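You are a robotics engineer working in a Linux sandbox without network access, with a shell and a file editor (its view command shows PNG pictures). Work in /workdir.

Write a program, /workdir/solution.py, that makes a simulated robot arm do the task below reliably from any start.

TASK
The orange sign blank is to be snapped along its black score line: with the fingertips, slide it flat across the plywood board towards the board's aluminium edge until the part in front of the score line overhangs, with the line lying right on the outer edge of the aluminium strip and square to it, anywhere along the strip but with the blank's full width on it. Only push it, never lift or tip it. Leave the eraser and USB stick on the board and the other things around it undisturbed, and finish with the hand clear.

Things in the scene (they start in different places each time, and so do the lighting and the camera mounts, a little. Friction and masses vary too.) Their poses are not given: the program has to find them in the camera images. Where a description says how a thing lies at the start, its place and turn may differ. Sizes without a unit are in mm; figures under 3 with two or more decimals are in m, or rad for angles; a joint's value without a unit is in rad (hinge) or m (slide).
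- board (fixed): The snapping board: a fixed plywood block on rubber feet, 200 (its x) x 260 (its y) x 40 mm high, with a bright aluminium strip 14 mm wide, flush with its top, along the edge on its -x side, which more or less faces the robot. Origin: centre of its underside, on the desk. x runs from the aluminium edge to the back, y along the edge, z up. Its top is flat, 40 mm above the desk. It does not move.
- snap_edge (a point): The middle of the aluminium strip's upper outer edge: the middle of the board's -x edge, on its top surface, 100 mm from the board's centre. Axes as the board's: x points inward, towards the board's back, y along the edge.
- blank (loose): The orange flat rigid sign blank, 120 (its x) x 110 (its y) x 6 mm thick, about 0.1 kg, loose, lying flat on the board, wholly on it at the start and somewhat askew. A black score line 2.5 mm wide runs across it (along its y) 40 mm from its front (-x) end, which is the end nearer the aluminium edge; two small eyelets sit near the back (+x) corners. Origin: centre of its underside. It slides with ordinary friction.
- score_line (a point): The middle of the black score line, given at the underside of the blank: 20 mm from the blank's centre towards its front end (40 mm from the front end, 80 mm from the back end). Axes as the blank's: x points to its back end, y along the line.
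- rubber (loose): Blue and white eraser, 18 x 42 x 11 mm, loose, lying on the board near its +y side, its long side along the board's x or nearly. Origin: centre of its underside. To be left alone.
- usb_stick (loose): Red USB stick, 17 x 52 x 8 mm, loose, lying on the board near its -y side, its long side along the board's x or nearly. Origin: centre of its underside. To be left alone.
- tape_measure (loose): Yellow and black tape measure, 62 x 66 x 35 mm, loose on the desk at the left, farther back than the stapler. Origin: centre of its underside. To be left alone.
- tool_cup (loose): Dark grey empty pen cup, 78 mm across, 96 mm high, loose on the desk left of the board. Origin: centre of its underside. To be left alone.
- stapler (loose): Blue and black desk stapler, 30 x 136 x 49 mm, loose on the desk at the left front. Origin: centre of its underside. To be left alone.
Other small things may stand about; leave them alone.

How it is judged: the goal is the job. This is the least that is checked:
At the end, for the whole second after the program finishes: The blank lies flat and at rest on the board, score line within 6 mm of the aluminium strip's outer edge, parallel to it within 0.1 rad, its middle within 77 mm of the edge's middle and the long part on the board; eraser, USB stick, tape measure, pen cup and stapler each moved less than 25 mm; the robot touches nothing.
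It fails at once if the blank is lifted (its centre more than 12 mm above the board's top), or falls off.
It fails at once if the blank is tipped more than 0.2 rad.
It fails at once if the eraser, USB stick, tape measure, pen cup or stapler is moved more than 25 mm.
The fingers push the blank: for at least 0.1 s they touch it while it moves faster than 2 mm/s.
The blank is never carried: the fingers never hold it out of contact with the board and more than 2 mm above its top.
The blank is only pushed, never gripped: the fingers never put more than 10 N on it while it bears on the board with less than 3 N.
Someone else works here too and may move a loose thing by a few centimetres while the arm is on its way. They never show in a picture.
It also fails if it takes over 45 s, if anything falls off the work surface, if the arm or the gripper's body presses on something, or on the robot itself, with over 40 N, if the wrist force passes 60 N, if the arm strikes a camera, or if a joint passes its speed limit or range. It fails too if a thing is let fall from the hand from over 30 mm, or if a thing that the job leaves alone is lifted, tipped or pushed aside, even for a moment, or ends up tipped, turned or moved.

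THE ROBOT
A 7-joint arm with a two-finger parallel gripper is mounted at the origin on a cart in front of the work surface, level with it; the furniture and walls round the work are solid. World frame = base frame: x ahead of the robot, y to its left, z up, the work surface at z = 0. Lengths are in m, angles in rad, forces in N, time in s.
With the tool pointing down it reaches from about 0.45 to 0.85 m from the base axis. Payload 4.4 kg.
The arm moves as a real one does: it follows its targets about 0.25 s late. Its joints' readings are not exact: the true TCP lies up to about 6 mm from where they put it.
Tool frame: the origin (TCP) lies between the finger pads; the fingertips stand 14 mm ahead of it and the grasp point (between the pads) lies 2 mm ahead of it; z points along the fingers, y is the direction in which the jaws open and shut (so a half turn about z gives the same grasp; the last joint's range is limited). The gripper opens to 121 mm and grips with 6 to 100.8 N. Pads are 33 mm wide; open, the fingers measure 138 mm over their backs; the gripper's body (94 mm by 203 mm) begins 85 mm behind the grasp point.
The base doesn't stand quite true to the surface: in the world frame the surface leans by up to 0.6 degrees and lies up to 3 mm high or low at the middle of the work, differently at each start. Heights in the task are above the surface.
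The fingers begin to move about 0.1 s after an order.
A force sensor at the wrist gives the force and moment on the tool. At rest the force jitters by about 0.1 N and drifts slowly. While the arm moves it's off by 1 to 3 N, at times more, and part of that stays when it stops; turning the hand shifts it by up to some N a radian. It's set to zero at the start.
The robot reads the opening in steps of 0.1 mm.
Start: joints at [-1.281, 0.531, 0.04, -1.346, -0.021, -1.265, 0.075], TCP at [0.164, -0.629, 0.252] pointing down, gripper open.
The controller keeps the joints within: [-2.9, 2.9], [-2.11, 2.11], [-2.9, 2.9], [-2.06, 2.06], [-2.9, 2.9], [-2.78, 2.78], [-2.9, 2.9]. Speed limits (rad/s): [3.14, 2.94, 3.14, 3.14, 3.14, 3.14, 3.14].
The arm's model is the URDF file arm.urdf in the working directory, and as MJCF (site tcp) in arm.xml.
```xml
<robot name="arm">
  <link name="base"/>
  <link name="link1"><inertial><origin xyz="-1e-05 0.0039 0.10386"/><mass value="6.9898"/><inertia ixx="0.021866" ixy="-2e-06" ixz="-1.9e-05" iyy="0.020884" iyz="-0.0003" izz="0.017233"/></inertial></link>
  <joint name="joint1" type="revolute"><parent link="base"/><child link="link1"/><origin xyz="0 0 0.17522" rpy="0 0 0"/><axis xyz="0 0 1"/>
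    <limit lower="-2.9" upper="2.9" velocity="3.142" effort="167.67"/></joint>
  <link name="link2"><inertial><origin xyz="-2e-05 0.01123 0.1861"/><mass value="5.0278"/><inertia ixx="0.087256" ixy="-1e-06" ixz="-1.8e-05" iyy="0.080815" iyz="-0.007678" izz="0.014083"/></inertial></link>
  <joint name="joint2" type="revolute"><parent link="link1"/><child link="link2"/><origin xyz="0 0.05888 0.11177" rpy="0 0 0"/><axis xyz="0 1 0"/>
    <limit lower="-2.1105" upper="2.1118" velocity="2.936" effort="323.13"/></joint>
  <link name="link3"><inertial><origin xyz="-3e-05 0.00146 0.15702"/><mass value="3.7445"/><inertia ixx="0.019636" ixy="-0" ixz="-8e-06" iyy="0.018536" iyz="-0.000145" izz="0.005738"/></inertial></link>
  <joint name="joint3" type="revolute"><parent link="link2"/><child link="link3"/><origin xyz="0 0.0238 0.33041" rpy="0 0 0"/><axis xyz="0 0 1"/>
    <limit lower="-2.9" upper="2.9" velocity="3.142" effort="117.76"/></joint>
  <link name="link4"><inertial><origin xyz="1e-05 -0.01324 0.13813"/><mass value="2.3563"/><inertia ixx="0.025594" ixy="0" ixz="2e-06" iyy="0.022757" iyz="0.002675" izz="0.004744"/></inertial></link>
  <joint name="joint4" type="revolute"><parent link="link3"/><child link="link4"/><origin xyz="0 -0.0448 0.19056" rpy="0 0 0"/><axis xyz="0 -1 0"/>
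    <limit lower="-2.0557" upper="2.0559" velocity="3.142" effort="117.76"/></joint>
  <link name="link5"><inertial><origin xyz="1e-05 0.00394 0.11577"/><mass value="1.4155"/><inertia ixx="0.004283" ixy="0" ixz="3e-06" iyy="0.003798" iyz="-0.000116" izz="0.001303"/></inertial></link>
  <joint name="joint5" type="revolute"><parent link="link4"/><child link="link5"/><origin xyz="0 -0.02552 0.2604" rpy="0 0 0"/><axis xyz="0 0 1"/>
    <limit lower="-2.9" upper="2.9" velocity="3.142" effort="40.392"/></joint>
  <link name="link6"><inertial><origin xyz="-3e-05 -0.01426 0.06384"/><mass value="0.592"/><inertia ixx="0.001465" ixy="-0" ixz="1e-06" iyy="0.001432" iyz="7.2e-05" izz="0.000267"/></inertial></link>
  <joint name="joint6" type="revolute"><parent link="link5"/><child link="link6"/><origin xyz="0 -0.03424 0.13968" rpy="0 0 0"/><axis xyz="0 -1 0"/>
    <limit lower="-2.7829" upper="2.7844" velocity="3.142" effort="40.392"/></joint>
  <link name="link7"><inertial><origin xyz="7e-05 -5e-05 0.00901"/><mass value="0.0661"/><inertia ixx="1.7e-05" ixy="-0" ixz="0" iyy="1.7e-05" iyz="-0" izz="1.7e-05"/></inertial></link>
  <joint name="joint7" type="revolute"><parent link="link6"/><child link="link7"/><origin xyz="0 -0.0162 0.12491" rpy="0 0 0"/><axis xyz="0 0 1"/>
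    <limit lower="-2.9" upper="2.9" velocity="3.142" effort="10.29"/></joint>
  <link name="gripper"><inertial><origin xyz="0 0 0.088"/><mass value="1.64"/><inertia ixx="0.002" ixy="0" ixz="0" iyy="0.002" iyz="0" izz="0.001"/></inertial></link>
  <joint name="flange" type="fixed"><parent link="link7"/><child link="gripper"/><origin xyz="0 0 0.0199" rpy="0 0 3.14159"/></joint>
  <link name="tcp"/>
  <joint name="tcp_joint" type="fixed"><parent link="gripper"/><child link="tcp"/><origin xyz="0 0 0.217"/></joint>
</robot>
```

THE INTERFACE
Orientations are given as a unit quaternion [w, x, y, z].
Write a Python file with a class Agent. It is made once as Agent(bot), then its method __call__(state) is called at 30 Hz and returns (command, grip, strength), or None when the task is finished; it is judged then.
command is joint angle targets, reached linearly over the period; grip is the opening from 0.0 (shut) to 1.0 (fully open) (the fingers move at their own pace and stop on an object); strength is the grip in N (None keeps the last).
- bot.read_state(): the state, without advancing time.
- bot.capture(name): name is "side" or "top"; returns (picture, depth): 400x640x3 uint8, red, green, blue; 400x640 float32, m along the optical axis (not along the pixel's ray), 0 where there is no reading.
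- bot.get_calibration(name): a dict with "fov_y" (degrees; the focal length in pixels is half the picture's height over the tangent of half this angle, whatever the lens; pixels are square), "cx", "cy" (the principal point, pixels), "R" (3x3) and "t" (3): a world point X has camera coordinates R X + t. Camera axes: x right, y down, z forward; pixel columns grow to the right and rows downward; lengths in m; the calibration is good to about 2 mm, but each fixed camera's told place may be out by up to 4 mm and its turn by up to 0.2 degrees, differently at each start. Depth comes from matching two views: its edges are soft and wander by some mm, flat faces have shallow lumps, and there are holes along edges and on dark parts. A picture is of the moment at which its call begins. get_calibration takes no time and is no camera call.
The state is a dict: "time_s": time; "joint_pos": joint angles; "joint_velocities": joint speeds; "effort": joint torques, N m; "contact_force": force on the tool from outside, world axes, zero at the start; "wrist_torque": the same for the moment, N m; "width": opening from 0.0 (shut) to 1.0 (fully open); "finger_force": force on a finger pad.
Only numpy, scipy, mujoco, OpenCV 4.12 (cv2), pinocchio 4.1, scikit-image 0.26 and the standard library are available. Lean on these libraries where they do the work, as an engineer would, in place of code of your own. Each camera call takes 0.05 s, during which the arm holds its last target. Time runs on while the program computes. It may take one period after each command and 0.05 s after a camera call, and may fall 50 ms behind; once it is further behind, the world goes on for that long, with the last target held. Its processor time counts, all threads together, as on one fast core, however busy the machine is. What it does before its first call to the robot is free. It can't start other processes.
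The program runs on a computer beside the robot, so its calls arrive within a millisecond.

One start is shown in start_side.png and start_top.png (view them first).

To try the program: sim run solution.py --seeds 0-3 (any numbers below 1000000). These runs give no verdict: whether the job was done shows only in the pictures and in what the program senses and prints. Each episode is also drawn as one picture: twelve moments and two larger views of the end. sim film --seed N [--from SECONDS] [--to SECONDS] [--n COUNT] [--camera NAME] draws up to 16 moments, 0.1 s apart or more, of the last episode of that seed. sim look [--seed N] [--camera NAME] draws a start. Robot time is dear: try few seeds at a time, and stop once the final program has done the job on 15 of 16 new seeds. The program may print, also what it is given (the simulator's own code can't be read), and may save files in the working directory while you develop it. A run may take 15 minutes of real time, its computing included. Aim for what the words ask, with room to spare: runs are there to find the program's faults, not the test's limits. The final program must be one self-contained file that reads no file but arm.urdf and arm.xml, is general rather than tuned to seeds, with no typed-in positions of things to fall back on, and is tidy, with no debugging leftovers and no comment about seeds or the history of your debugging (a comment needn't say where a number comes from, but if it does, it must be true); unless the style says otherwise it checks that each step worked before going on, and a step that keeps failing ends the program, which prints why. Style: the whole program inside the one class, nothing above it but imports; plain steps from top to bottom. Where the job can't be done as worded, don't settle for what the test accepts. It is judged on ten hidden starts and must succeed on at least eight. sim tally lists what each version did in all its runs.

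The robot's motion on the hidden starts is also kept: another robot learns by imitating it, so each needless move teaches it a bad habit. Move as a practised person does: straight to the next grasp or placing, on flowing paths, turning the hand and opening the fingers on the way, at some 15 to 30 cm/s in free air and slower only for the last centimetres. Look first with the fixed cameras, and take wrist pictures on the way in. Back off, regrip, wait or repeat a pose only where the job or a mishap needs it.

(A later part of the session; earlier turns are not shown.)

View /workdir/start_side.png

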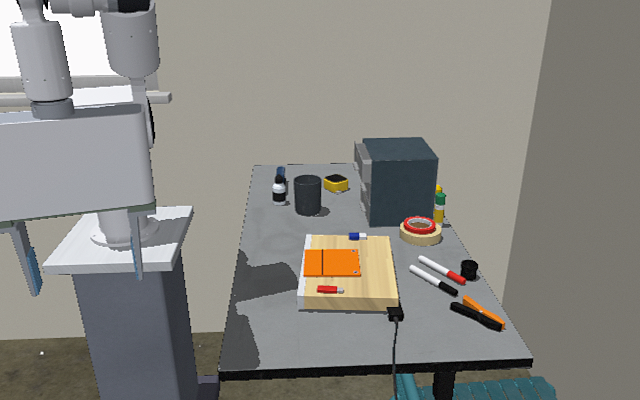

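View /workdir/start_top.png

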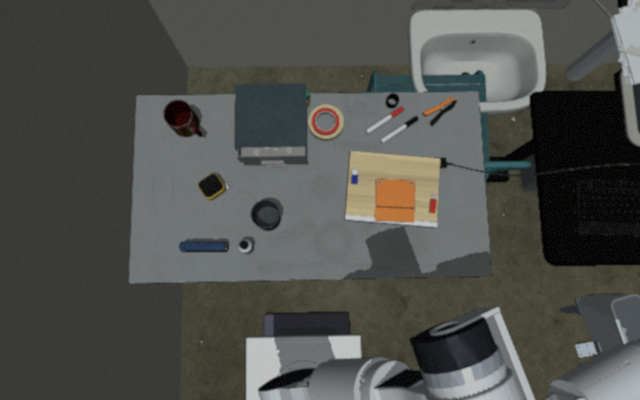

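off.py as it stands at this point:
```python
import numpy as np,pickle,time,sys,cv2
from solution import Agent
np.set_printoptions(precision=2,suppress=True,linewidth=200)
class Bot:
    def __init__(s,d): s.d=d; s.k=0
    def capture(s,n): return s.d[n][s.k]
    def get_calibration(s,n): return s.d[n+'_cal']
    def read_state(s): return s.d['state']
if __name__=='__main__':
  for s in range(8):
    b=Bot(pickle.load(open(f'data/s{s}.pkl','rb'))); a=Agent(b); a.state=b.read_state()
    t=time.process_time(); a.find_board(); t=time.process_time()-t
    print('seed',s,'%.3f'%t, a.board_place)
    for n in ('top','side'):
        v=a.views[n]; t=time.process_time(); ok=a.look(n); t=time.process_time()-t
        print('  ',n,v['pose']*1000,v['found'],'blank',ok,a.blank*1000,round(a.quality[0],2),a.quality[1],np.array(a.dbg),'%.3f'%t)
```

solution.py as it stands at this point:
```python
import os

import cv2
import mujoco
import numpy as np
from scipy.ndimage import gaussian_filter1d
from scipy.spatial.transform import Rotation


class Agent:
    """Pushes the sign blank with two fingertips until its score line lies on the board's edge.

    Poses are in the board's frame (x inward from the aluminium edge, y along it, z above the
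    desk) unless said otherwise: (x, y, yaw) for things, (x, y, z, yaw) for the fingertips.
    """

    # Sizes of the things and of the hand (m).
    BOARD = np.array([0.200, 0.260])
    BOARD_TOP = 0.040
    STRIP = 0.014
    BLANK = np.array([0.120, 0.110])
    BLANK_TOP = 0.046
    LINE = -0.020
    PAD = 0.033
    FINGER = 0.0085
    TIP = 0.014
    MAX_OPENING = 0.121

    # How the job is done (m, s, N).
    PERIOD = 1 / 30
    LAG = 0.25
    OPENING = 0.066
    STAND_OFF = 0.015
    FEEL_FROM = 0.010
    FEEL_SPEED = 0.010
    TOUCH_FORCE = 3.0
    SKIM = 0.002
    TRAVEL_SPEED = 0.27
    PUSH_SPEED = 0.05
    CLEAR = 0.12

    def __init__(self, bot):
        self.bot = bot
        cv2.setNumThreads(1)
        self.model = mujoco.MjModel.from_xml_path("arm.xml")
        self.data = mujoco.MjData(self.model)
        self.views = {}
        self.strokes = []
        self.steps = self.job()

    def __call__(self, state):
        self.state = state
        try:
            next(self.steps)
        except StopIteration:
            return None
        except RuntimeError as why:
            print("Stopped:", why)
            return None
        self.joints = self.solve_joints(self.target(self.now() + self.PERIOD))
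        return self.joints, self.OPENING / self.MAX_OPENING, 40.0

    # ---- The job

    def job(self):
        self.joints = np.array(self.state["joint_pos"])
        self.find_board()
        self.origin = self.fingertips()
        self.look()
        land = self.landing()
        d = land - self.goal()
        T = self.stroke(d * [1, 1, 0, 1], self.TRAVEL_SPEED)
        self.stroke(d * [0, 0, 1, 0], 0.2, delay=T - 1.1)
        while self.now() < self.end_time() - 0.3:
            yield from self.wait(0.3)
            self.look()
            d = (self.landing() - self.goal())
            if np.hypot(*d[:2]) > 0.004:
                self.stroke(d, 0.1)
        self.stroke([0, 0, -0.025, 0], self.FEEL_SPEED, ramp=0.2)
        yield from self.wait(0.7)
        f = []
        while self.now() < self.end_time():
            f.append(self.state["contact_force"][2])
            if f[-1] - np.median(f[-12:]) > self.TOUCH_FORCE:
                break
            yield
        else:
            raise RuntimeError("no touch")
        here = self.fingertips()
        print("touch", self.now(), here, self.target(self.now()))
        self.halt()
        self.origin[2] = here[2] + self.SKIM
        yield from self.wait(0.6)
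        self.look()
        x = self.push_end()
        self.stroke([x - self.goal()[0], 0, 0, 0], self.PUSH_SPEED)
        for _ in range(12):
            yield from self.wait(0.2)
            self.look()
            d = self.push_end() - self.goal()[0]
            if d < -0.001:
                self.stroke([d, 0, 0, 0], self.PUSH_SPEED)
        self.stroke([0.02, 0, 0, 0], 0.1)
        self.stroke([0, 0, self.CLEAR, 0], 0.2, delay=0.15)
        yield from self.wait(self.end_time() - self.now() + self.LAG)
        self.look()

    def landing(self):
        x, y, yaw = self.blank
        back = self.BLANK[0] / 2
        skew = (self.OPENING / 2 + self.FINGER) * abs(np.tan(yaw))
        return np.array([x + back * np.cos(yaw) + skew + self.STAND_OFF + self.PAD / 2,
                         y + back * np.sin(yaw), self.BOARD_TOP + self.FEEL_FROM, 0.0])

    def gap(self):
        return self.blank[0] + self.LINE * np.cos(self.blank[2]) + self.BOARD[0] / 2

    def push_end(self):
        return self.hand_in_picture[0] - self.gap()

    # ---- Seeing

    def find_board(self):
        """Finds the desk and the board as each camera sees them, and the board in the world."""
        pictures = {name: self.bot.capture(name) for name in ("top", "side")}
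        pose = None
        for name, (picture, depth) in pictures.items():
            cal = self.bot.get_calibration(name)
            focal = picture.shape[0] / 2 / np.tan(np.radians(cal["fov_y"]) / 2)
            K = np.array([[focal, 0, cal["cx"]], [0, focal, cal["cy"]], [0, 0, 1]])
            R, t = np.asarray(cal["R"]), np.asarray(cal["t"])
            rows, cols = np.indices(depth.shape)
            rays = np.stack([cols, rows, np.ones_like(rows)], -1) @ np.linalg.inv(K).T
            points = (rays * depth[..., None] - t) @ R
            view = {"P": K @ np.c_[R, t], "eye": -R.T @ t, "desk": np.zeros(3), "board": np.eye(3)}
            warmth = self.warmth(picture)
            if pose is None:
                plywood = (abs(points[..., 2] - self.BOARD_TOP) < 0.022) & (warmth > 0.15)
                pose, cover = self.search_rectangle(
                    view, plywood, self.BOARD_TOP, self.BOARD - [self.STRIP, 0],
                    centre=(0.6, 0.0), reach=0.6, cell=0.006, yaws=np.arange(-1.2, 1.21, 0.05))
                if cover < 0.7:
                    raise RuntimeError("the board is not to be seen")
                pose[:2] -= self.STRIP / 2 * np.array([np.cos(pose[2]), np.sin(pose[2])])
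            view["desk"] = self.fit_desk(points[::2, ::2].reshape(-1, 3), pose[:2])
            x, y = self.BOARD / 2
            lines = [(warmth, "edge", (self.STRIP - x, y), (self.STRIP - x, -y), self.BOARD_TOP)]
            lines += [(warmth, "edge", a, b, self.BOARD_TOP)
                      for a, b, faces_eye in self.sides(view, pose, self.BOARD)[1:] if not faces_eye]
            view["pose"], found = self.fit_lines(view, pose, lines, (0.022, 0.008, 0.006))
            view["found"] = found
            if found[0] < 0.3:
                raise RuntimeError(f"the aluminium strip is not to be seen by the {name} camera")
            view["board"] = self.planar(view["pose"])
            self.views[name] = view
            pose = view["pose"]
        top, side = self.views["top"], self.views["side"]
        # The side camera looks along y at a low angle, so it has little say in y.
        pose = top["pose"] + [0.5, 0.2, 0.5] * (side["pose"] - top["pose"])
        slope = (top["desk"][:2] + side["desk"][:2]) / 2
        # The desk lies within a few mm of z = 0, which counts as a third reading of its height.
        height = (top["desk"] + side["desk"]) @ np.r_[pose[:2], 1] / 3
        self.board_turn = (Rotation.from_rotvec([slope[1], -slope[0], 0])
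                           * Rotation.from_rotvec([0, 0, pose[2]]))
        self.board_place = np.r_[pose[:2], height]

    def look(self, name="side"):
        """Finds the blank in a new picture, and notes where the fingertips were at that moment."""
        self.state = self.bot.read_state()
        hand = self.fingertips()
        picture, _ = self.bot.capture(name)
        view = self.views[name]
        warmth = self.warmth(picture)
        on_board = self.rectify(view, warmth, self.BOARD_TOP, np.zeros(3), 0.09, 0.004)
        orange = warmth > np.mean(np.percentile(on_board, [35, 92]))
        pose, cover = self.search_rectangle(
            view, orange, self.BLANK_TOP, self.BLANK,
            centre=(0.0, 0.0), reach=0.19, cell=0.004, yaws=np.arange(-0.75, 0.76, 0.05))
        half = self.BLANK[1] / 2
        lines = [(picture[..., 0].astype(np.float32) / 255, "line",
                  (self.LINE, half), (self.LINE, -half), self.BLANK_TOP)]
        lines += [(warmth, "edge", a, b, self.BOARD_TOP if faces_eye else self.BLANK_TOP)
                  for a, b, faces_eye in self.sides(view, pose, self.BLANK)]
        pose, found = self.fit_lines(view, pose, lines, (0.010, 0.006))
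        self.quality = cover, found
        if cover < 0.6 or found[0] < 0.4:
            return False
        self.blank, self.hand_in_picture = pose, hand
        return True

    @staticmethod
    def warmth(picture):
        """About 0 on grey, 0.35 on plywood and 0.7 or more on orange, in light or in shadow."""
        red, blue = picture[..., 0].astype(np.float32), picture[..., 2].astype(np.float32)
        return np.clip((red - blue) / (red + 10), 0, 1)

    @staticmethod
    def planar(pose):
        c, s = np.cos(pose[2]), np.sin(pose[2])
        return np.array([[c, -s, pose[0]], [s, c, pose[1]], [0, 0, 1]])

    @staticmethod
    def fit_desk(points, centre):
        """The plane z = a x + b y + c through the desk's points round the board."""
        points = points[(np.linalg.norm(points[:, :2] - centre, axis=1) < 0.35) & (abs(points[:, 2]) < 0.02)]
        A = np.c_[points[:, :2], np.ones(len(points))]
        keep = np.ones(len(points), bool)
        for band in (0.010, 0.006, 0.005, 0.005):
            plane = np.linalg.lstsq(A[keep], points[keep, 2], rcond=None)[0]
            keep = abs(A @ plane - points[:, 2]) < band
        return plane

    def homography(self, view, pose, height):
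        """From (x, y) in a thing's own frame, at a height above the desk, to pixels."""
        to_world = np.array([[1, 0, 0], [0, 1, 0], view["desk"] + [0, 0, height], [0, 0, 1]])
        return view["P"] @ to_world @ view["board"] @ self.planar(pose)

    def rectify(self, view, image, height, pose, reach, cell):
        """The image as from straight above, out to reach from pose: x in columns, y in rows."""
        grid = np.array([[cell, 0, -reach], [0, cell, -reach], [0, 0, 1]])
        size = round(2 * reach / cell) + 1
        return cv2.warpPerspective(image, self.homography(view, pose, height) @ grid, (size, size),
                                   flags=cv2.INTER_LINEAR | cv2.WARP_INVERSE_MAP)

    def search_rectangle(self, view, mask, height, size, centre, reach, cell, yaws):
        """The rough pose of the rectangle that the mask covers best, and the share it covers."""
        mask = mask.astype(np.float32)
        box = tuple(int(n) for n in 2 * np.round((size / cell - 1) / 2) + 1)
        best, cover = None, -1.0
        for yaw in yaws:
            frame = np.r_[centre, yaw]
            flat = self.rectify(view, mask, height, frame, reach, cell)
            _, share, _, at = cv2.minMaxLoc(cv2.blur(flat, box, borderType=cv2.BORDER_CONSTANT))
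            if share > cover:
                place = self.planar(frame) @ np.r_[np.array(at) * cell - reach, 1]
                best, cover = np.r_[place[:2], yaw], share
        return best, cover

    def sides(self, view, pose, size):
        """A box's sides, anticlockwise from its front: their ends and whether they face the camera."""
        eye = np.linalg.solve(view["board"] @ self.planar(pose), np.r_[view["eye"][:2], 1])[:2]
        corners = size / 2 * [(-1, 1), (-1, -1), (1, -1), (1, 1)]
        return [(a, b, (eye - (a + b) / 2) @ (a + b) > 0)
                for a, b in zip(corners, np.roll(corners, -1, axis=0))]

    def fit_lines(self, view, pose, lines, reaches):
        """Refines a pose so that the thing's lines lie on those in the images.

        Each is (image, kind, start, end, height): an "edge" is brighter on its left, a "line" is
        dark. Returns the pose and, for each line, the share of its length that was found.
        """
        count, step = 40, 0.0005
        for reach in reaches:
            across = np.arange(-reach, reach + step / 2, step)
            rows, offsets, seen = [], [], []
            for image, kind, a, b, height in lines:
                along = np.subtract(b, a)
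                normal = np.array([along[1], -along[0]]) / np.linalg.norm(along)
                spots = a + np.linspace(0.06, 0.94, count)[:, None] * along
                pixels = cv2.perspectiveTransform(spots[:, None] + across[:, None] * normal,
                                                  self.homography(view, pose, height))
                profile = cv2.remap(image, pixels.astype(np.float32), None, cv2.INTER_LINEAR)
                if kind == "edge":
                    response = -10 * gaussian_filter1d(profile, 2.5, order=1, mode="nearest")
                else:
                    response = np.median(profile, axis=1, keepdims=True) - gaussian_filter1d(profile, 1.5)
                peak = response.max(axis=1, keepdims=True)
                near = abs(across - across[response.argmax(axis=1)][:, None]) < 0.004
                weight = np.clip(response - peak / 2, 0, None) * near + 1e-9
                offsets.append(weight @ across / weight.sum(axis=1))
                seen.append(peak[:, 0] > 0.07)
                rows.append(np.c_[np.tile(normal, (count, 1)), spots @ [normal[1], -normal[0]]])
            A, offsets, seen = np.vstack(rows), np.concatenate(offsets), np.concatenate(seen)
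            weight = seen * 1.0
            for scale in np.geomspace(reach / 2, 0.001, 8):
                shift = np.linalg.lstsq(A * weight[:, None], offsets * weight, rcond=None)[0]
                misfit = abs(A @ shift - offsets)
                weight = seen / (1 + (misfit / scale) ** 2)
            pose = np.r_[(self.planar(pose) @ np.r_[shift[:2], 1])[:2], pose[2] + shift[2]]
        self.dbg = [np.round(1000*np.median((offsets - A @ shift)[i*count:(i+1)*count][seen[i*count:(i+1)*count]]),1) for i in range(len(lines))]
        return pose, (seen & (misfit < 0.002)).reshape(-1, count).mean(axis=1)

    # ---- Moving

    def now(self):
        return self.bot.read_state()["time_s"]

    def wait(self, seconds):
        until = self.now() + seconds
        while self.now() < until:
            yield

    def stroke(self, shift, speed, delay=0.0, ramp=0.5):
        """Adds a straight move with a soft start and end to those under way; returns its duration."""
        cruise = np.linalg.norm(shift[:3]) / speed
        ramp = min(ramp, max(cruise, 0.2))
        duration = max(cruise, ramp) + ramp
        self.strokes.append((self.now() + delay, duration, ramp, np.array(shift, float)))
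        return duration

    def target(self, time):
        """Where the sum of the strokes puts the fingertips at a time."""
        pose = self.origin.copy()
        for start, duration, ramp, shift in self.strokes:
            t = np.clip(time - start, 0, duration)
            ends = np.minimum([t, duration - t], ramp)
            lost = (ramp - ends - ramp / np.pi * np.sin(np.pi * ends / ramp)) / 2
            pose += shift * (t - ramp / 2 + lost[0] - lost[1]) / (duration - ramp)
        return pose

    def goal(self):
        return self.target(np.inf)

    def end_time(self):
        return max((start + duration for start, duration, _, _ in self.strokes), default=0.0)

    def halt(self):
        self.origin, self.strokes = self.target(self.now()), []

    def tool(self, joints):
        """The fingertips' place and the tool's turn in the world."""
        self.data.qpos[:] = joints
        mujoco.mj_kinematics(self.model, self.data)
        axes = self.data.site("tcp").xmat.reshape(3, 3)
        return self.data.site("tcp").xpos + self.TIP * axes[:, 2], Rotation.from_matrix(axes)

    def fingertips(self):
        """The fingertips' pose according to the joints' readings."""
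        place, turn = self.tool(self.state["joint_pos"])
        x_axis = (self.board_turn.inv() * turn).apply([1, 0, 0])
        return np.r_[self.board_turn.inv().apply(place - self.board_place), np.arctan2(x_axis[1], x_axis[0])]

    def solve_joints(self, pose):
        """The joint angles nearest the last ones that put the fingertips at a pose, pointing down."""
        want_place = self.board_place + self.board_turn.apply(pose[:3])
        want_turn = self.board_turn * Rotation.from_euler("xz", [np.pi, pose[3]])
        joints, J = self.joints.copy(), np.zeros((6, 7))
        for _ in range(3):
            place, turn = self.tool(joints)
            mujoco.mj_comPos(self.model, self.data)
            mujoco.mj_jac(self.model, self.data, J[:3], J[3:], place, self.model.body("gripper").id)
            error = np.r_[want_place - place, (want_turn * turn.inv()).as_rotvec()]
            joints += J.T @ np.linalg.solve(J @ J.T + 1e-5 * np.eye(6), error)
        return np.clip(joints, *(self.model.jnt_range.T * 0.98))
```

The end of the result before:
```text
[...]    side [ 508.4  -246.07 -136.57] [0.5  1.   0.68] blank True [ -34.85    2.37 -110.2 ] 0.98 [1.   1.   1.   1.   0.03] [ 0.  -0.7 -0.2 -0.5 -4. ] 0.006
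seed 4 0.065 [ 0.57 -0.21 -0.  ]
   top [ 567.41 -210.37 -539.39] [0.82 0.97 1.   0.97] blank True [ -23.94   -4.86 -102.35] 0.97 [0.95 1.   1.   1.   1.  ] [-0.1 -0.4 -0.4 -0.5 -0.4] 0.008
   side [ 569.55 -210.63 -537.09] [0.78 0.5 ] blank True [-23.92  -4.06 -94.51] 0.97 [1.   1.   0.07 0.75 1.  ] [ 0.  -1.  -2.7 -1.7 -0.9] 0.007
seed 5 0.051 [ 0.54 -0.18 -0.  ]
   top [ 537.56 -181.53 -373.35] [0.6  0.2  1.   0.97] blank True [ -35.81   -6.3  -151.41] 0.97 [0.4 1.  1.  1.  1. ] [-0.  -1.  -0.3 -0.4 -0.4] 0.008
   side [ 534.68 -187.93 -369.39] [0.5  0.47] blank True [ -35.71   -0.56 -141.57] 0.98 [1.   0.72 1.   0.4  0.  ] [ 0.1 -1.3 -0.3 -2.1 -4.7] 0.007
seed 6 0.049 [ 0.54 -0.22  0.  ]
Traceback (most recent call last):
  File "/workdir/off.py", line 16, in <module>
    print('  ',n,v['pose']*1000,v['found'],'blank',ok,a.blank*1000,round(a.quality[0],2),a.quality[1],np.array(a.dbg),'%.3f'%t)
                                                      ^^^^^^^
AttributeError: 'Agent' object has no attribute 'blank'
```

```bash
cd /workdir; python3 - <<'E'
s=open('solution.py').read()
s=s.replace("response = np.median(profile, axis=1, keepdims=True) - gaussian_filter1d(profile, 1.5)",
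"response = 1 - gaussian_filter1d(profile, 1.5) / (np.median(profile, axis=1)[:, None] + 1)")
s=s.replace("picture[..., 0].astype(np.float32) / 255, \"line\"","picture[..., 0].astype(np.float32), \"line\"")
s=s.replace("peak[:, 0] > 0.07","peak[:, 0] > 0.05").replace("np.geomspace(reach / 2, 0.001, 8)","np.geomspace(reach / 2, 0.002, 8)").replace("misfit < 0.002","misfit < 0.003")
s=s.replace("import os\n\n","")
open('solution.py','w').write(s)
E
python3 off.py
cat > tail.txt <<'E'


import pickle
np.set_printoptions(precision=1, suppress=True, linewidth=200)
_Base = Agent
class _Bot:
    def __init__(s, b): s.b = b; s.pics = []
    def read_state(s): return s.b.read_state()
    def get_calibration(s, n): return s.b.get_calibration(n)
    def capture(s, n):
        t = s.b.read_state()['time_s']; r = s.b.capture(n); s.pics.append((t, n, r[0], r[1] if len(s.pics) < 2 else None)); return r
class Agent(_Base):
    def __init__(s, bot):
        super().__init__(_Bot(bot)); s.log = []
    def look(s, name="side"):
        t = s.now(); r = super().look(name)
        print('%.2f' % t, name, r, 'blank', s.blank * 1000, 'gap %.1f' % (s.gap() * 1000), 'hand', s.hand_in_picture * 1000, getattr(s,'quality',''))
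        return r
    def __call__(s, st):
        r = super().__call__(st)
        if hasattr(s, 'origin'):
            s.log.append(np.r_[s.state['time_s'], s.target(s.state['time_s']), s.fingertips(), s.state['contact_force'], s.state['joint_pos'], s.joints])
        if r is None:
            cal = {n: s.bot.get_calibration(n) for n in ('top', 'side')}
            k = int(abs(cal['top']['t'][0]) * 1e7)
            if hasattr(s, 'origin'): s.look('top')
            pickle.dump(dict(log=np.array(s.log), pics=s.bot.pics, cal=cal, state=st), open('/workdir/data/r_%d.pkl' % k, 'wb'))
            print('saved', k)
        return r
E
cat solution.py tail.txt > dev.py; sim run dev.py --seeds 0
```

```text
seed 0 0.149 [ 0.5  -0.25  0.  ]
   top [ 506.59 -245.67 -588.17] [0.97 0.97 1.   0.97] blank True [-19.31  16.19  76.79] 0.98 [1. 1. 1. 1. 1.] [-0.3  0.  -0.2 -0.2 -0.2] 0.008
   side [ 503.15 -246.93 -588.22] [0.95 0.7 ] blank True [-20.08  20.6   63.81] 0.98 [1.   1.   1.   1.   0.23] [-0.2 -0.9 -0.7 -1.3 -3.9] 0.006
seed 1 0.049 [ 0.51 -0.16  0.  ]
   top [ 503.55 -159.75  157.75] [0.75 0.97 1.  ] blank True [-29.87  -3.44 -28.47] 0.97 [1. 1. 1. 1. 1.] [ 0.  -0.5 -0.6 -0.7 -0.6] 0.008
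   side [ 508.94 -168.55  159.07] [0.88 1.   0.68] blank True [-29.3    0.65 -31.4 ] 0.97 [1.   1.   1.   1.   0.07] [ 0.1 -0.9 -0.2 -1.  -4.2] 0.007
seed 2 0.048 [ 0.55 -0.23  0.  ]
   top [ 549.49 -227.56 -527.96] [1.   0.97 1.   0.97] blank True [ -23.66    9.41 -139.73] 0.98 [1. 1. 1. 1. 1.] [-0.1 -0.7 -0.5 -0.7 -0.4] 0.008
   side [ 546.74 -229.75 -528.61] [0.78 0.7 ] blank True [ -24.12   11.51 -141.54] 0.98 [1.   1.   1.   1.   0.65] [-0.  -1.3 -0.9 -1.4 -2.7] 0.007
seed 3 0.055 [ 0.51 -0.25 -0.  ]
   top [ 506.25 -247.62 -133.93] [0.6  0.97 1.  ] blank True [ -34.71   -3.36 -111.13] 0.98 [1. 1. 1. 1. 1.] [ 0.1 -0.6 -0.1 -0.5 -0. ] 0.008
   side [ 508.38 -246.04 -137.3 ] [0.5  1.   0.72] blank True [ -34.85    1.93 -109.35] 0.98 [1.   1.   1.   1.   0.12] [ 0.1 -0.7 -0.5 -0.6 -3.7] 0.007
seed 4 0.054 [ 0.57 -0.21 -0.  ]
   top [ 567.51 -210.31 -539.4 ] [0.93 0.97 1.   0.97] blank True [ -23.94   -4.97 -101.6 ] 0.97 [1. 1. 1. 1. 1.] [-0.1 -0.3 -0.4 -0.6 -0.4] 0.008
   side [ 569.36 -210.84 -537.65] [0.82 0.57] blank True [-23.94  -2.95 -95.18] 0.97 [1. 1. 1. 1. 1.] [-0.1 -1.2 -1.9 -1.5 -1.7] 0.007
seed 5 0.047 [ 0.54 -0.18 -0.  ]
   top [ 537.27 -182.23 -372.82] [0.62 0.9  1.   0.97] blank True [ -35.77   -5.53 -151.73] 0.98 [1. 1. 1. 1. 1.] [ 0.1 -0.9 -0.3 -0.4 -0.3] 0.007
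   side [ 534.59 -188.02 -367.84] [0.5  0.65] blank True [ -35.81   -0.62 -146.31] 0.98 [1.   1.   1.   1.   0.03] [-0.  -1.4 -0.5 -2.  -4.8] 0.006
seed 6 0.050 [ 0.54 -0.22  0.  ]
   top [ 534.19 -220.38 -297.72] [1.   0.97 1.   0.97] blank True [-15.11   5.15 -56.68] 0.97 [1. 1. 1. 1. 1.] [ 0.1 -0.4 -0.4 -0.7 -0.3] 0.008
   side [ 543.23 -228.21 -312.49] [0.62 0.78] blank True [-24.38  11.45 -45.22] 0.98 [1.   1.   1.   1.   0.05] [ 0.  -1.4 -0.3 -1.5 -4.6] 0.006
seed 7 0.058 [ 0.49 -0.25  0.  ]
   top [ 490.9  -245.84 -417.54] [0.82 0.93 1.   0.97] blank True [-30.31  14.16 101.64] 0.97 [1. 1. 1. 1. 1.] [ 0.2 -1.1 -0.7 -1.2 -0.7] 0.008
   side [ 486.15 -248.73 -421.13] [0.57 0.7 ] blank True [-31.26  18.29 100.46] 0.99 [1.   1.   1.   1.   0.07] [ 0.  -1.8 -0.3 -0.9 -4.4] 0.007
seed 0: ran (11.02 s, 0.06 s of it while the program computed)
  peaks (forces smoothed over 0.04 s; joint_speed as a share of its limit): {'wrist_N': 13.02, 'joint_speed': 0.13}
  printed:
    0.16 side True blank [-20.   19.9  64.3] gap 60.0 hand [ -71.7 -506.1  239.1 -727.1] (0.9821025729179382, array([1. , 1. , 1. , 1. , 0.3]))
    0.51 side True blank [-20.   19.9  64.3] gap 60.0 hand [ -71.3 -505.1  239.4 -725.2] (0.9828683733940125, array([1. , 1. , 1. , 1. , 0.3]))
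    0.89 side True blank [-20.   19.9  65.1] gap 60.0 hand [ -56.  -451.6  239.2 -653.2] (0.9821025729179382, array([1. , 1. , 1. , 1. , 0.3]))
    1.24 side True blank [-20.   19.9  63.7] gap 60.0 hand [ -31.3 -364.6  239.8 -533.2] (0.9817708134651184, array([1. , 1. , 1. , 1. , 0.3]))
    1.62 side True blank [-20.   19.9  64.1] gap 60.0 hand [  -4.1 -264.9  239.8 -396.1] (0.9816910028457642, array([1. , 1. , 1. , 1. , 0.3]))
    1.98 side True blank [-20.   20.   63.4] gap 60.0 hand [  20.8 -174.4  238.  -271.4] (0.9816910028457642, array([1. , 1. , 1. , 1. , 0.3]))
    2.33 side True blank [-20.   20.   63.7] gap 60.0 hand [  46.2  -83.7  200.6 -146.6] (0.9816910028457642, array([1. , 1. , 1. , 1. , 0.3]))
    2.67 side True blank [-20.   20.   64.6] gap 60.0 hand [ 67.8  -2.2 133.8 -35.1] (0.9816910028457642, array([1. , 1. , 1. , 1. , 0.3]))
    3.02 side True blank [-19.7  18.8  60.2] gap 60.3 hand [73.2 24.8 71.8  1.2] (0.9672034382820129, array([1. , 1. , 1. , 0.7, 0.8]))
    touch 4.4417 [0.1 0.  0.  0. ] [0.1 0.  0.  0. ]
    5.04 side True blank [-19.7  18.8  60.4] gap 60.3 hand [73.6 23.6 41.2  0.4] (0.967037558555603, array([1. , 1. , 1. , 0.7, 0.7]))
    5.33 side True blank [-19.7  18.6  59.6] gap 60.3 hand [73.9 23.7 41.7  0.1] (0.9681388735771179, array([1. , 1. , 1. , 0.7, 0.8]))
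    5.58 side True blank [-19.6  18.8  59.9] gap 60.4 hand [71.1 23.7 41.9  0.2] (0.9572657346725464, array([1. , 1. , 1. , 0.6, 0.7]))
    5.83 side True blank [-19.6  19.   62.6] gap 60.4 hand [61.7 23.5 41.8 -0.2] (0.9097172617912292, array([1. , 1. , 1. , 0.3, 0.5]))
    6.08 side True blank [-25.4  21.   46.7] gap 54.6 hand [48.3 23.7 41.9  0.1] (0.8713681101799011, array([1. , 1. , 1. , 0.2, 0.6]))
    6.33 side True blank [-42.8  24.6 -12.1] gap 37.2 hand [29.5 23.9 41.8  0.2] (0.850236713886261, array([1. , 1. , 1. , 0.2, 0.4]))
    6.58 side True blank [-62.8  24.7 -11.4] gap 17.2 hand [ 9.6 23.9 41.9  0.2] (0.8391278386116028, array([1. , 1. , 1. , 0.2, 0.5]))
    6.83 side True blank [-75.4  24.8 -11.4] gap 4.6 hand [-3.1 23.8 41.9  0.2] (0.833198606967926, array([1. , 1. , 1. , 0.3, 0.5]))
    7.08 side True blank [-79.   24.8 -11. ] gap 1.0 hand [-6.7 23.7 41.8 -0. ] (0.8351093530654907, array([1. , 1. , 1. , 0.3, 0.5]))
    7.33 side True blank [-79.8  24.7 -10. ] gap 0.2 hand [-7.5 23.7 41.7 -0.1] (0.8296840190887451, array([1. , 1. , 1. , 0.3, 0.5]))
    7.58 side True blank [-80.   24.7 -10.1] gap -0.0 hand [-7.7 23.7 41.7 -0. ] (0.830406129360199, array([1. , 1. , 1. , 0.3, 0.5]))
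    7.83 side True blank [-80.1  24.7  -9.4] gap -0.1 hand [-7.8 23.7 41.7 -0.1] (0.8319651484489441, array([1. , 1. , 1. , 0.3, 0.5]))
    8.07 side True blank [-80.1  24.7  -9.3] gap -0.1 hand [-7.8 23.7 41.7  0. ] (0.831840455532074, array([1. , 1. , 1. , 0.3, 0.5]))
    9.62 side True blank [-80.4  24.2  -8.6] gap -0.4 hand [ 12.3  23.6 159.1  -0. ] (0.9816922545433044, array([1., 1., 1., 1., 1.]))
    9.68 top False blank [-80.4  24.2  -8.6] gap -0.4 hand [ 12.3  23.6 159.1  -0. ] (0.7301344871520996, array([0.2, 0.1, 0.2, 0.1, 0.3]))
    saved 247576
seed 0 drawn, picture: /workdir/pics/film_9_0.png
1 run
```

```bash
cd /workdir; cat > v6.py <<'E'
from off import *
T=[]
for s in (6,5,0):
    b=Bot(pickle.load(open(f'data/s{s}.pkl','rb'))); a=Agent(b); a.state=b.read_state(); a.find_board()
    row=[]
    for n in ('top','side'):
        v=a.views[n]; im=b.capture(n)[0]
        r=a.rectify(v,im,0.04,np.zeros(3),0.15,0.00075); w=a.rectify(v,a.warmth(im),0.04,np.zeros(3),0.15,0.00075)
        w=np.dstack([(w*400).clip(0,255).astype(np.uint8)]*3)
        for q in (r,w):
            for x in (-100,-86,100):
                c=int(round((x+150)/.75)); q[::6,c]=(0,0,255)
            for y in (-130,130):
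                c=int(round((y+150)/.75)); q[c,::6]=(0,0,255)
        row+=[r,w]
    T.append(np.hstack(row))
cv2.imwrite('z.png',np.vstack(T)[...,::-1])
E
python3 v6.py; python3 -c "
import pickle,numpy as np
np.set_printoptions(precision=2,suppress=True,linewidth=200)
L=pickle.load(open('data/r_247576.pkl','rb'))['log']
for r in L[::1]:
    if 2.8<r[0]<5.2 or int(r[0]*30)%5==0: print('%.2f'%r[0],r[1:4]*1000,r[5:8]*1000,r[9:12])
print(L[0,12:19],L[-1,12:19])
"
```

View /workdir/z.png

View /workdir/pics/film_9_0.png

```text
0.34 [ -71.16 -504.12  239.11] [ -71.5  -506.24  239.42] [-0.22  0.18  0.34]
0.51 [ -66.38 -486.73  239.11] [ -71.31 -505.13  239.42] [-0.83 -0.54 -0.07]
0.69 [ -54.99 -445.31  239.11] [ -68.29 -491.41  238.35] [-2.59 -0.55 -0.22]
0.86 [ -43.06 -401.95  239.11] [ -58.41 -459.34  238.97] [ 0.16 -2.29 -0.09]
1.01 [ -32.31 -362.9   239.11] [ -47.73 -423.73  239.78] [ 0.88  0.72 -0.48]
1.18 [ -20.37 -319.5   239.11] [ -36.32 -382.4   239.71] [-0.29 -1.23  0.08]
1.36 [  -7.25 -271.78  239.11] [ -23.   -334.38  239.87] [-0.21  2.82 -1.47]
1.52 [   4.69 -228.39  239.11] [ -11.49 -291.9   239.78] [-1.61  1.08  0.42]
1.84 [  27.37 -145.94  234.36] [  10.73 -210.11  239.66] [-0.49 -0.38 -0.19]
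2.19 [ 52.44 -54.82 179.45] [  36.26 -119.44  221.85] [-2.4  -0.16  0.53]
2.51 [ 71.3   13.74 116.13] [ 58.39 -37.78 167.51] [-2.58 -1.38 -0.94]
2.67 [73.97 23.44 83.2 ] [ 67.75  -2.17 133.83] [ 0.37  0.96 -0.66]
2.83 [74.04 23.71 60.54] [ 71.63  16.04 104.54] [-1.1   1.05  0.25]
2.86 [74.04 23.71 57.27] [72.2  18.64 98.51] [-0.46 -0.59  0.55]
2.89 [74.04 23.71 54.68] [72.69 20.79 92.57] [-0.48 -1.25  0.64]
2.92 [74.04 23.71 52.75] [72.95 22.52 86.82] [ 1.03  0.01 -0.51]
2.96 [74.04 23.71 51.42] [73.06 23.7  81.37] [-1.02  0.55  0.18]
2.99 [74.04 23.71 50.59] [73.15 24.48 76.29] [-0.94 -1.23 -0.33]
3.02 [74.04 23.71 50.17] [73.22 24.77 71.81] [-1.02 -0.98  1.06]
3.11 [74.04 23.71 49.99] [73.41 24.48 62.85] [-0.16  0.98 -0.77]
3.14 [74.04 23.71 49.94] [73.45 24.23 60.22] [-0.99 -0.08 -0.55]
3.17 [74.04 23.71 49.82] [73.61 24.05 58.22] [-1.31 -0.36 -1.24]
3.21 [74.04 23.71 49.61] [73.73 23.9  56.6 ] [-1.42 -0.64 -0.49]
3.24 [74.04 23.71 49.33] [73.87 23.72 55.3 ] [-0.91 -0.39 -0.13]
3.27 [74.04 23.71 49.  ] [74.02 23.66 54.34] [-0.9  -0.15 -0.01]
3.31 [74.04 23.71 48.67] [74.16 23.6  53.54] [-0.67 -0.57 -0.28]
3.34 [74.04 23.71 48.33] [74.33 23.56 52.9 ] [-1.01 -0.57 -0.2 ]
3.38 [74.04 23.71 48.  ] [74.36 23.57 52.31] [-1.43 -0.57 -0.21]
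3.41 [74.04 23.71 47.67] [74.38 23.51 51.71] [-1.57 -0.45  0.26]
3.44 [74.04 23.71 47.33] [74.42 23.55 51.19] [-1.12 -0.13  0.32]
3.48 [74.04 23.71 47.  ] [74.4  23.55 50.67] [-1.06 -0.03 -0.01]
3.51 [74.04 23.71 46.67] [74.4  23.55 50.17] [-0.89  0.06 -0.3 ]
3.54 [74.04 23.71 46.33] [74.36 23.57 49.69] [-0.93 -0.24 -0.41]
3.58 [74.04 23.71 46.  ] [74.32 23.54 49.24] [-1.09 -0.31 -0.05]
3.61 [74.04 23.71 45.67] [74.3  23.6  48.75] [-1.3   0.12 -0.58]
3.64 [74.04 23.71 45.33] [74.28 23.58 48.31] [-1.38 -0.34 -0.48]
3.67 [74.04 23.71 45.  ] [74.23 23.61 47.86] [-1.35 -0.16 -0.04]
3.71 [74.04 23.71 44.67] [74.22 23.61 47.51] [-1.18 -0.49 -0.14]
3.74 [74.04 23.71 44.33] [74.17 23.69 47.05] [-1.25 -0.46 -0.  ]
3.77 [74.04 23.71 44.  ] [74.2  23.67 46.67] [-1.06 -0.29  0.2 ]
3.81 [74.04 23.71 43.67] [74.12 23.61 46.28] [-1.06 -0.3  -0.32]
3.84 [74.04 23.71 43.33] [74.1  23.65 45.9 ] [-0.94 -0.2   0.18]
3.88 [74.04 23.71 43.  ] [74.1  23.7  45.54] [-0.79 -0.15  0.19]
3.91 [74.04 23.71 42.67] [74.1  23.69 45.18] [-0.76 -0.01 -0.23]
3.94 [74.04 23.71 42.33] [74.08 23.71 44.82] [-1.29  0.13 -0.41]
3.98 [74.04 23.71 42.  ] [74.09 23.72 44.48] [-1.12 -0.28  0.15]
4.01 [74.04 23.71 41.67] [74.06 23.72 44.12] [-1.05  0.27  0.03]
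4.04 [74.04 23.71 41.33] [74.08 23.72 43.8 ] [-1.02 -0.03  0.37]
4.08 [74.04 23.71 41.  ] [74.07 23.75 43.46] [-0.99 -0.23  0.38]
4.11 [74.04 23.71 40.67] [74.04 23.71 43.11] [-0.93 -0.06  0.27]
4.14 [74.04 23.71 40.33] [74.06 23.71 42.78] [-1.22 -0.73 -0.16]
4.17 [74.04 23.71 40.  ] [74.03 23.76 42.42] [-1.13 -0.34  0.23]
4.21 [74.04 23.71 39.67] [74.04 23.66 42.1 ] [-0.88 -0.28  0.2 ]
4.24 [74.04 23.71 39.33] [74.03 23.74 41.75] [-1.05 -0.27  0.5 ]
4.28 [74.04 23.71 39.  ] [74.06 23.77 41.42] [-0.83 -0.24  0.4 ]
4.31 [74.04 23.71 38.67] [74.08 23.74 41.11] [-0.92 -0.11 -0.26]
4.34 [74.04 23.71 38.33] [74.04 23.72 40.71] [-1.18 -0.28 -0.13]
4.38 [74.04 23.71 38.  ] [74.03 23.75 40.41] [-1.28  0.12  0.02]
4.41 [74.04 23.71 37.67] [74.07 23.7  40.12] [-1.21  0.23  0.18]
4.44 [74.04 23.71 41.77] [74.05 23.72 39.77] [-1.44  0.85  6.69]
4.47 [74.04 23.71 41.77] [74.07 23.7  39.72] [-2.38  2.78 14.61]
4.51 [74.04 23.71 41.77] [74.06 23.63 39.73] [-2.98  2.04 13.6 ]
4.54 [74.04 23.71 41.77] [74.05 23.75 39.69] [-3.33  1.95 13.31]
4.58 [74.04 23.71 41.77] [74.07 23.71 39.73] [-3.1   1.87 11.51]
4.61 [74.04 23.71 41.77] [74.06 23.68 39.74] [-2.9   1.45  7.2 ]
4.64 [74.04 23.71 41.77] [74.07 23.68 39.82] [-2.12  0.87  3.73]
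4.67 [74.04 23.71 41.77] [74.07 23.68 39.8 ] [-1.77  0.66  1.56]
4.71 [74.04 23.71 41.77] [74.05 23.72 39.86] [-1.22  0.12  0.51]
4.74 [74.04 23.71 41.77] [74.01 23.67 39.87] [-1.09 -0.37  0.1 ]
4.78 [74.04 23.71 41.77] [73.89 23.62 39.97] [-1.27 -0.42  0.01]
4.81 [74.04 23.71 41.77] [73.76 23.56 40.13] [-1.3  -0.56 -0.11]
4.84 [74.04 23.71 41.77] [73.66 23.48 40.27] [-1.12 -0.07  0.08]
4.88 [74.04 23.71 41.77] [73.53 23.5  40.43] [-1.1  -0.46 -0.11]
4.91 [74.04 23.71 41.77] [73.47 23.47 40.58] [-0.69 -0.24 -0.16]
4.94 [74.04 23.71 41.77] [73.5  23.5  40.76] [-0.9  -0.08  0.19]
4.97 [74.04 23.71 41.77] [73.48 23.5  40.88] [-1.09 -0.35 -0.29]
5.01 [74.04 23.71 41.77] [73.52 23.54 41.04] [-0.9  -0.34 -0.09]
5.04 [74.04 23.71 41.77] [73.61 23.58 41.18] [-1.32 -0.55 -0.17]
5.12 [74.04 23.71 41.77] [73.76 23.59 41.44] [-1.64 -0.23 -0.23]
5.16 [73.99 23.71 41.77] [73.82 23.62 41.49] [-1.47 -0.32 -0.38]
5.19 [73.88 23.71 41.77] [73.84 23.62 41.54] [-1.17 -0.46 -0.1 ]
5.51 [65.62 23.71 41.77] [72.73 23.7  42.03] [-1.07 -0.71  0.35]
5.69 [56.47 23.71 41.77] [67.3  23.76 41.85] [-0.69 -0.21  0.76]
6.01 [36.33 23.71 41.77] [52.37 23.62 41.91] [-0.33 -0.11  0.52]
6.19 [19.83 23.71 41.77] [40.09 23.75 41.85] [-0.93 -1.14  0.01]
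6.51 [-2.91 23.71 41.77] [14.7  23.92 41.85] [-2.25 -1.08 -0.45]
6.69 [-7.37 23.71 41.77] [ 2.09 23.82 41.95] [ 0.12 -0.07  0.28]
7.01 [-7.69 23.71 41.77] [-6.14 23.75 41.84] [-0.63 -0.66  0.81]
7.19 [-7.69 23.71 41.77] [-7.21 23.71 41.72] [-0.41 -0.43  0.84]
7.51 [-7.69 23.71 41.77] [-7.66 23.67 41.72] [-0.68 -0.27  0.11]
7.69 [-7.69 23.71 41.77] [-7.74 23.72 41.7 ] [-0.29 -0.21  0.15]
8.01 [-7.69 23.71 41.77] [-7.78 23.72 41.72] [-0.63 -0.42  0.08]
8.19 [-7.12 23.71 41.77] [-7.82 23.66 41.69] [-0.5  -0.33  0.14]
8.36 [ 5.56 23.71 42.14] [-7.08 23.83 41.93] [-1.73 -0.75 -0.03]
8.53 [12.31 23.71 50.85] [ 1.16 23.89 42.83] [-1.32  0.67 -0.64]
8.69 [12.31 23.71 75.48] [ 8.12 23.54 48.03] [-1.06 -0.64 -1.09]
8.86 [ 12.31  23.71 108.43] [10.79 23.38 66.69] [-2.   -0.19 -2.59]
9.03 [ 12.31  23.71 139.65] [12.57 23.44 95.57] [-1.05 -0.57  1.19]
9.19 [ 12.31  23.71 157.98] [ 13.32  23.51 125.68] [-0.67 -1.4  -0.  ]
9.36 [ 12.31  23.71 161.77] [ 13.41  23.6  147.85] [-0.91  0.4   0.83]
9.53 [ 12.31  23.71 161.77] [ 12.68  23.62 157.17] [-1.    0.01 -0.1 ]
[-1.28  0.53  0.04 -1.35 -0.02 -1.27  0.08] [-0.55  0.44  0.28 -1.72 -0.13 -1.01  0.36]
```

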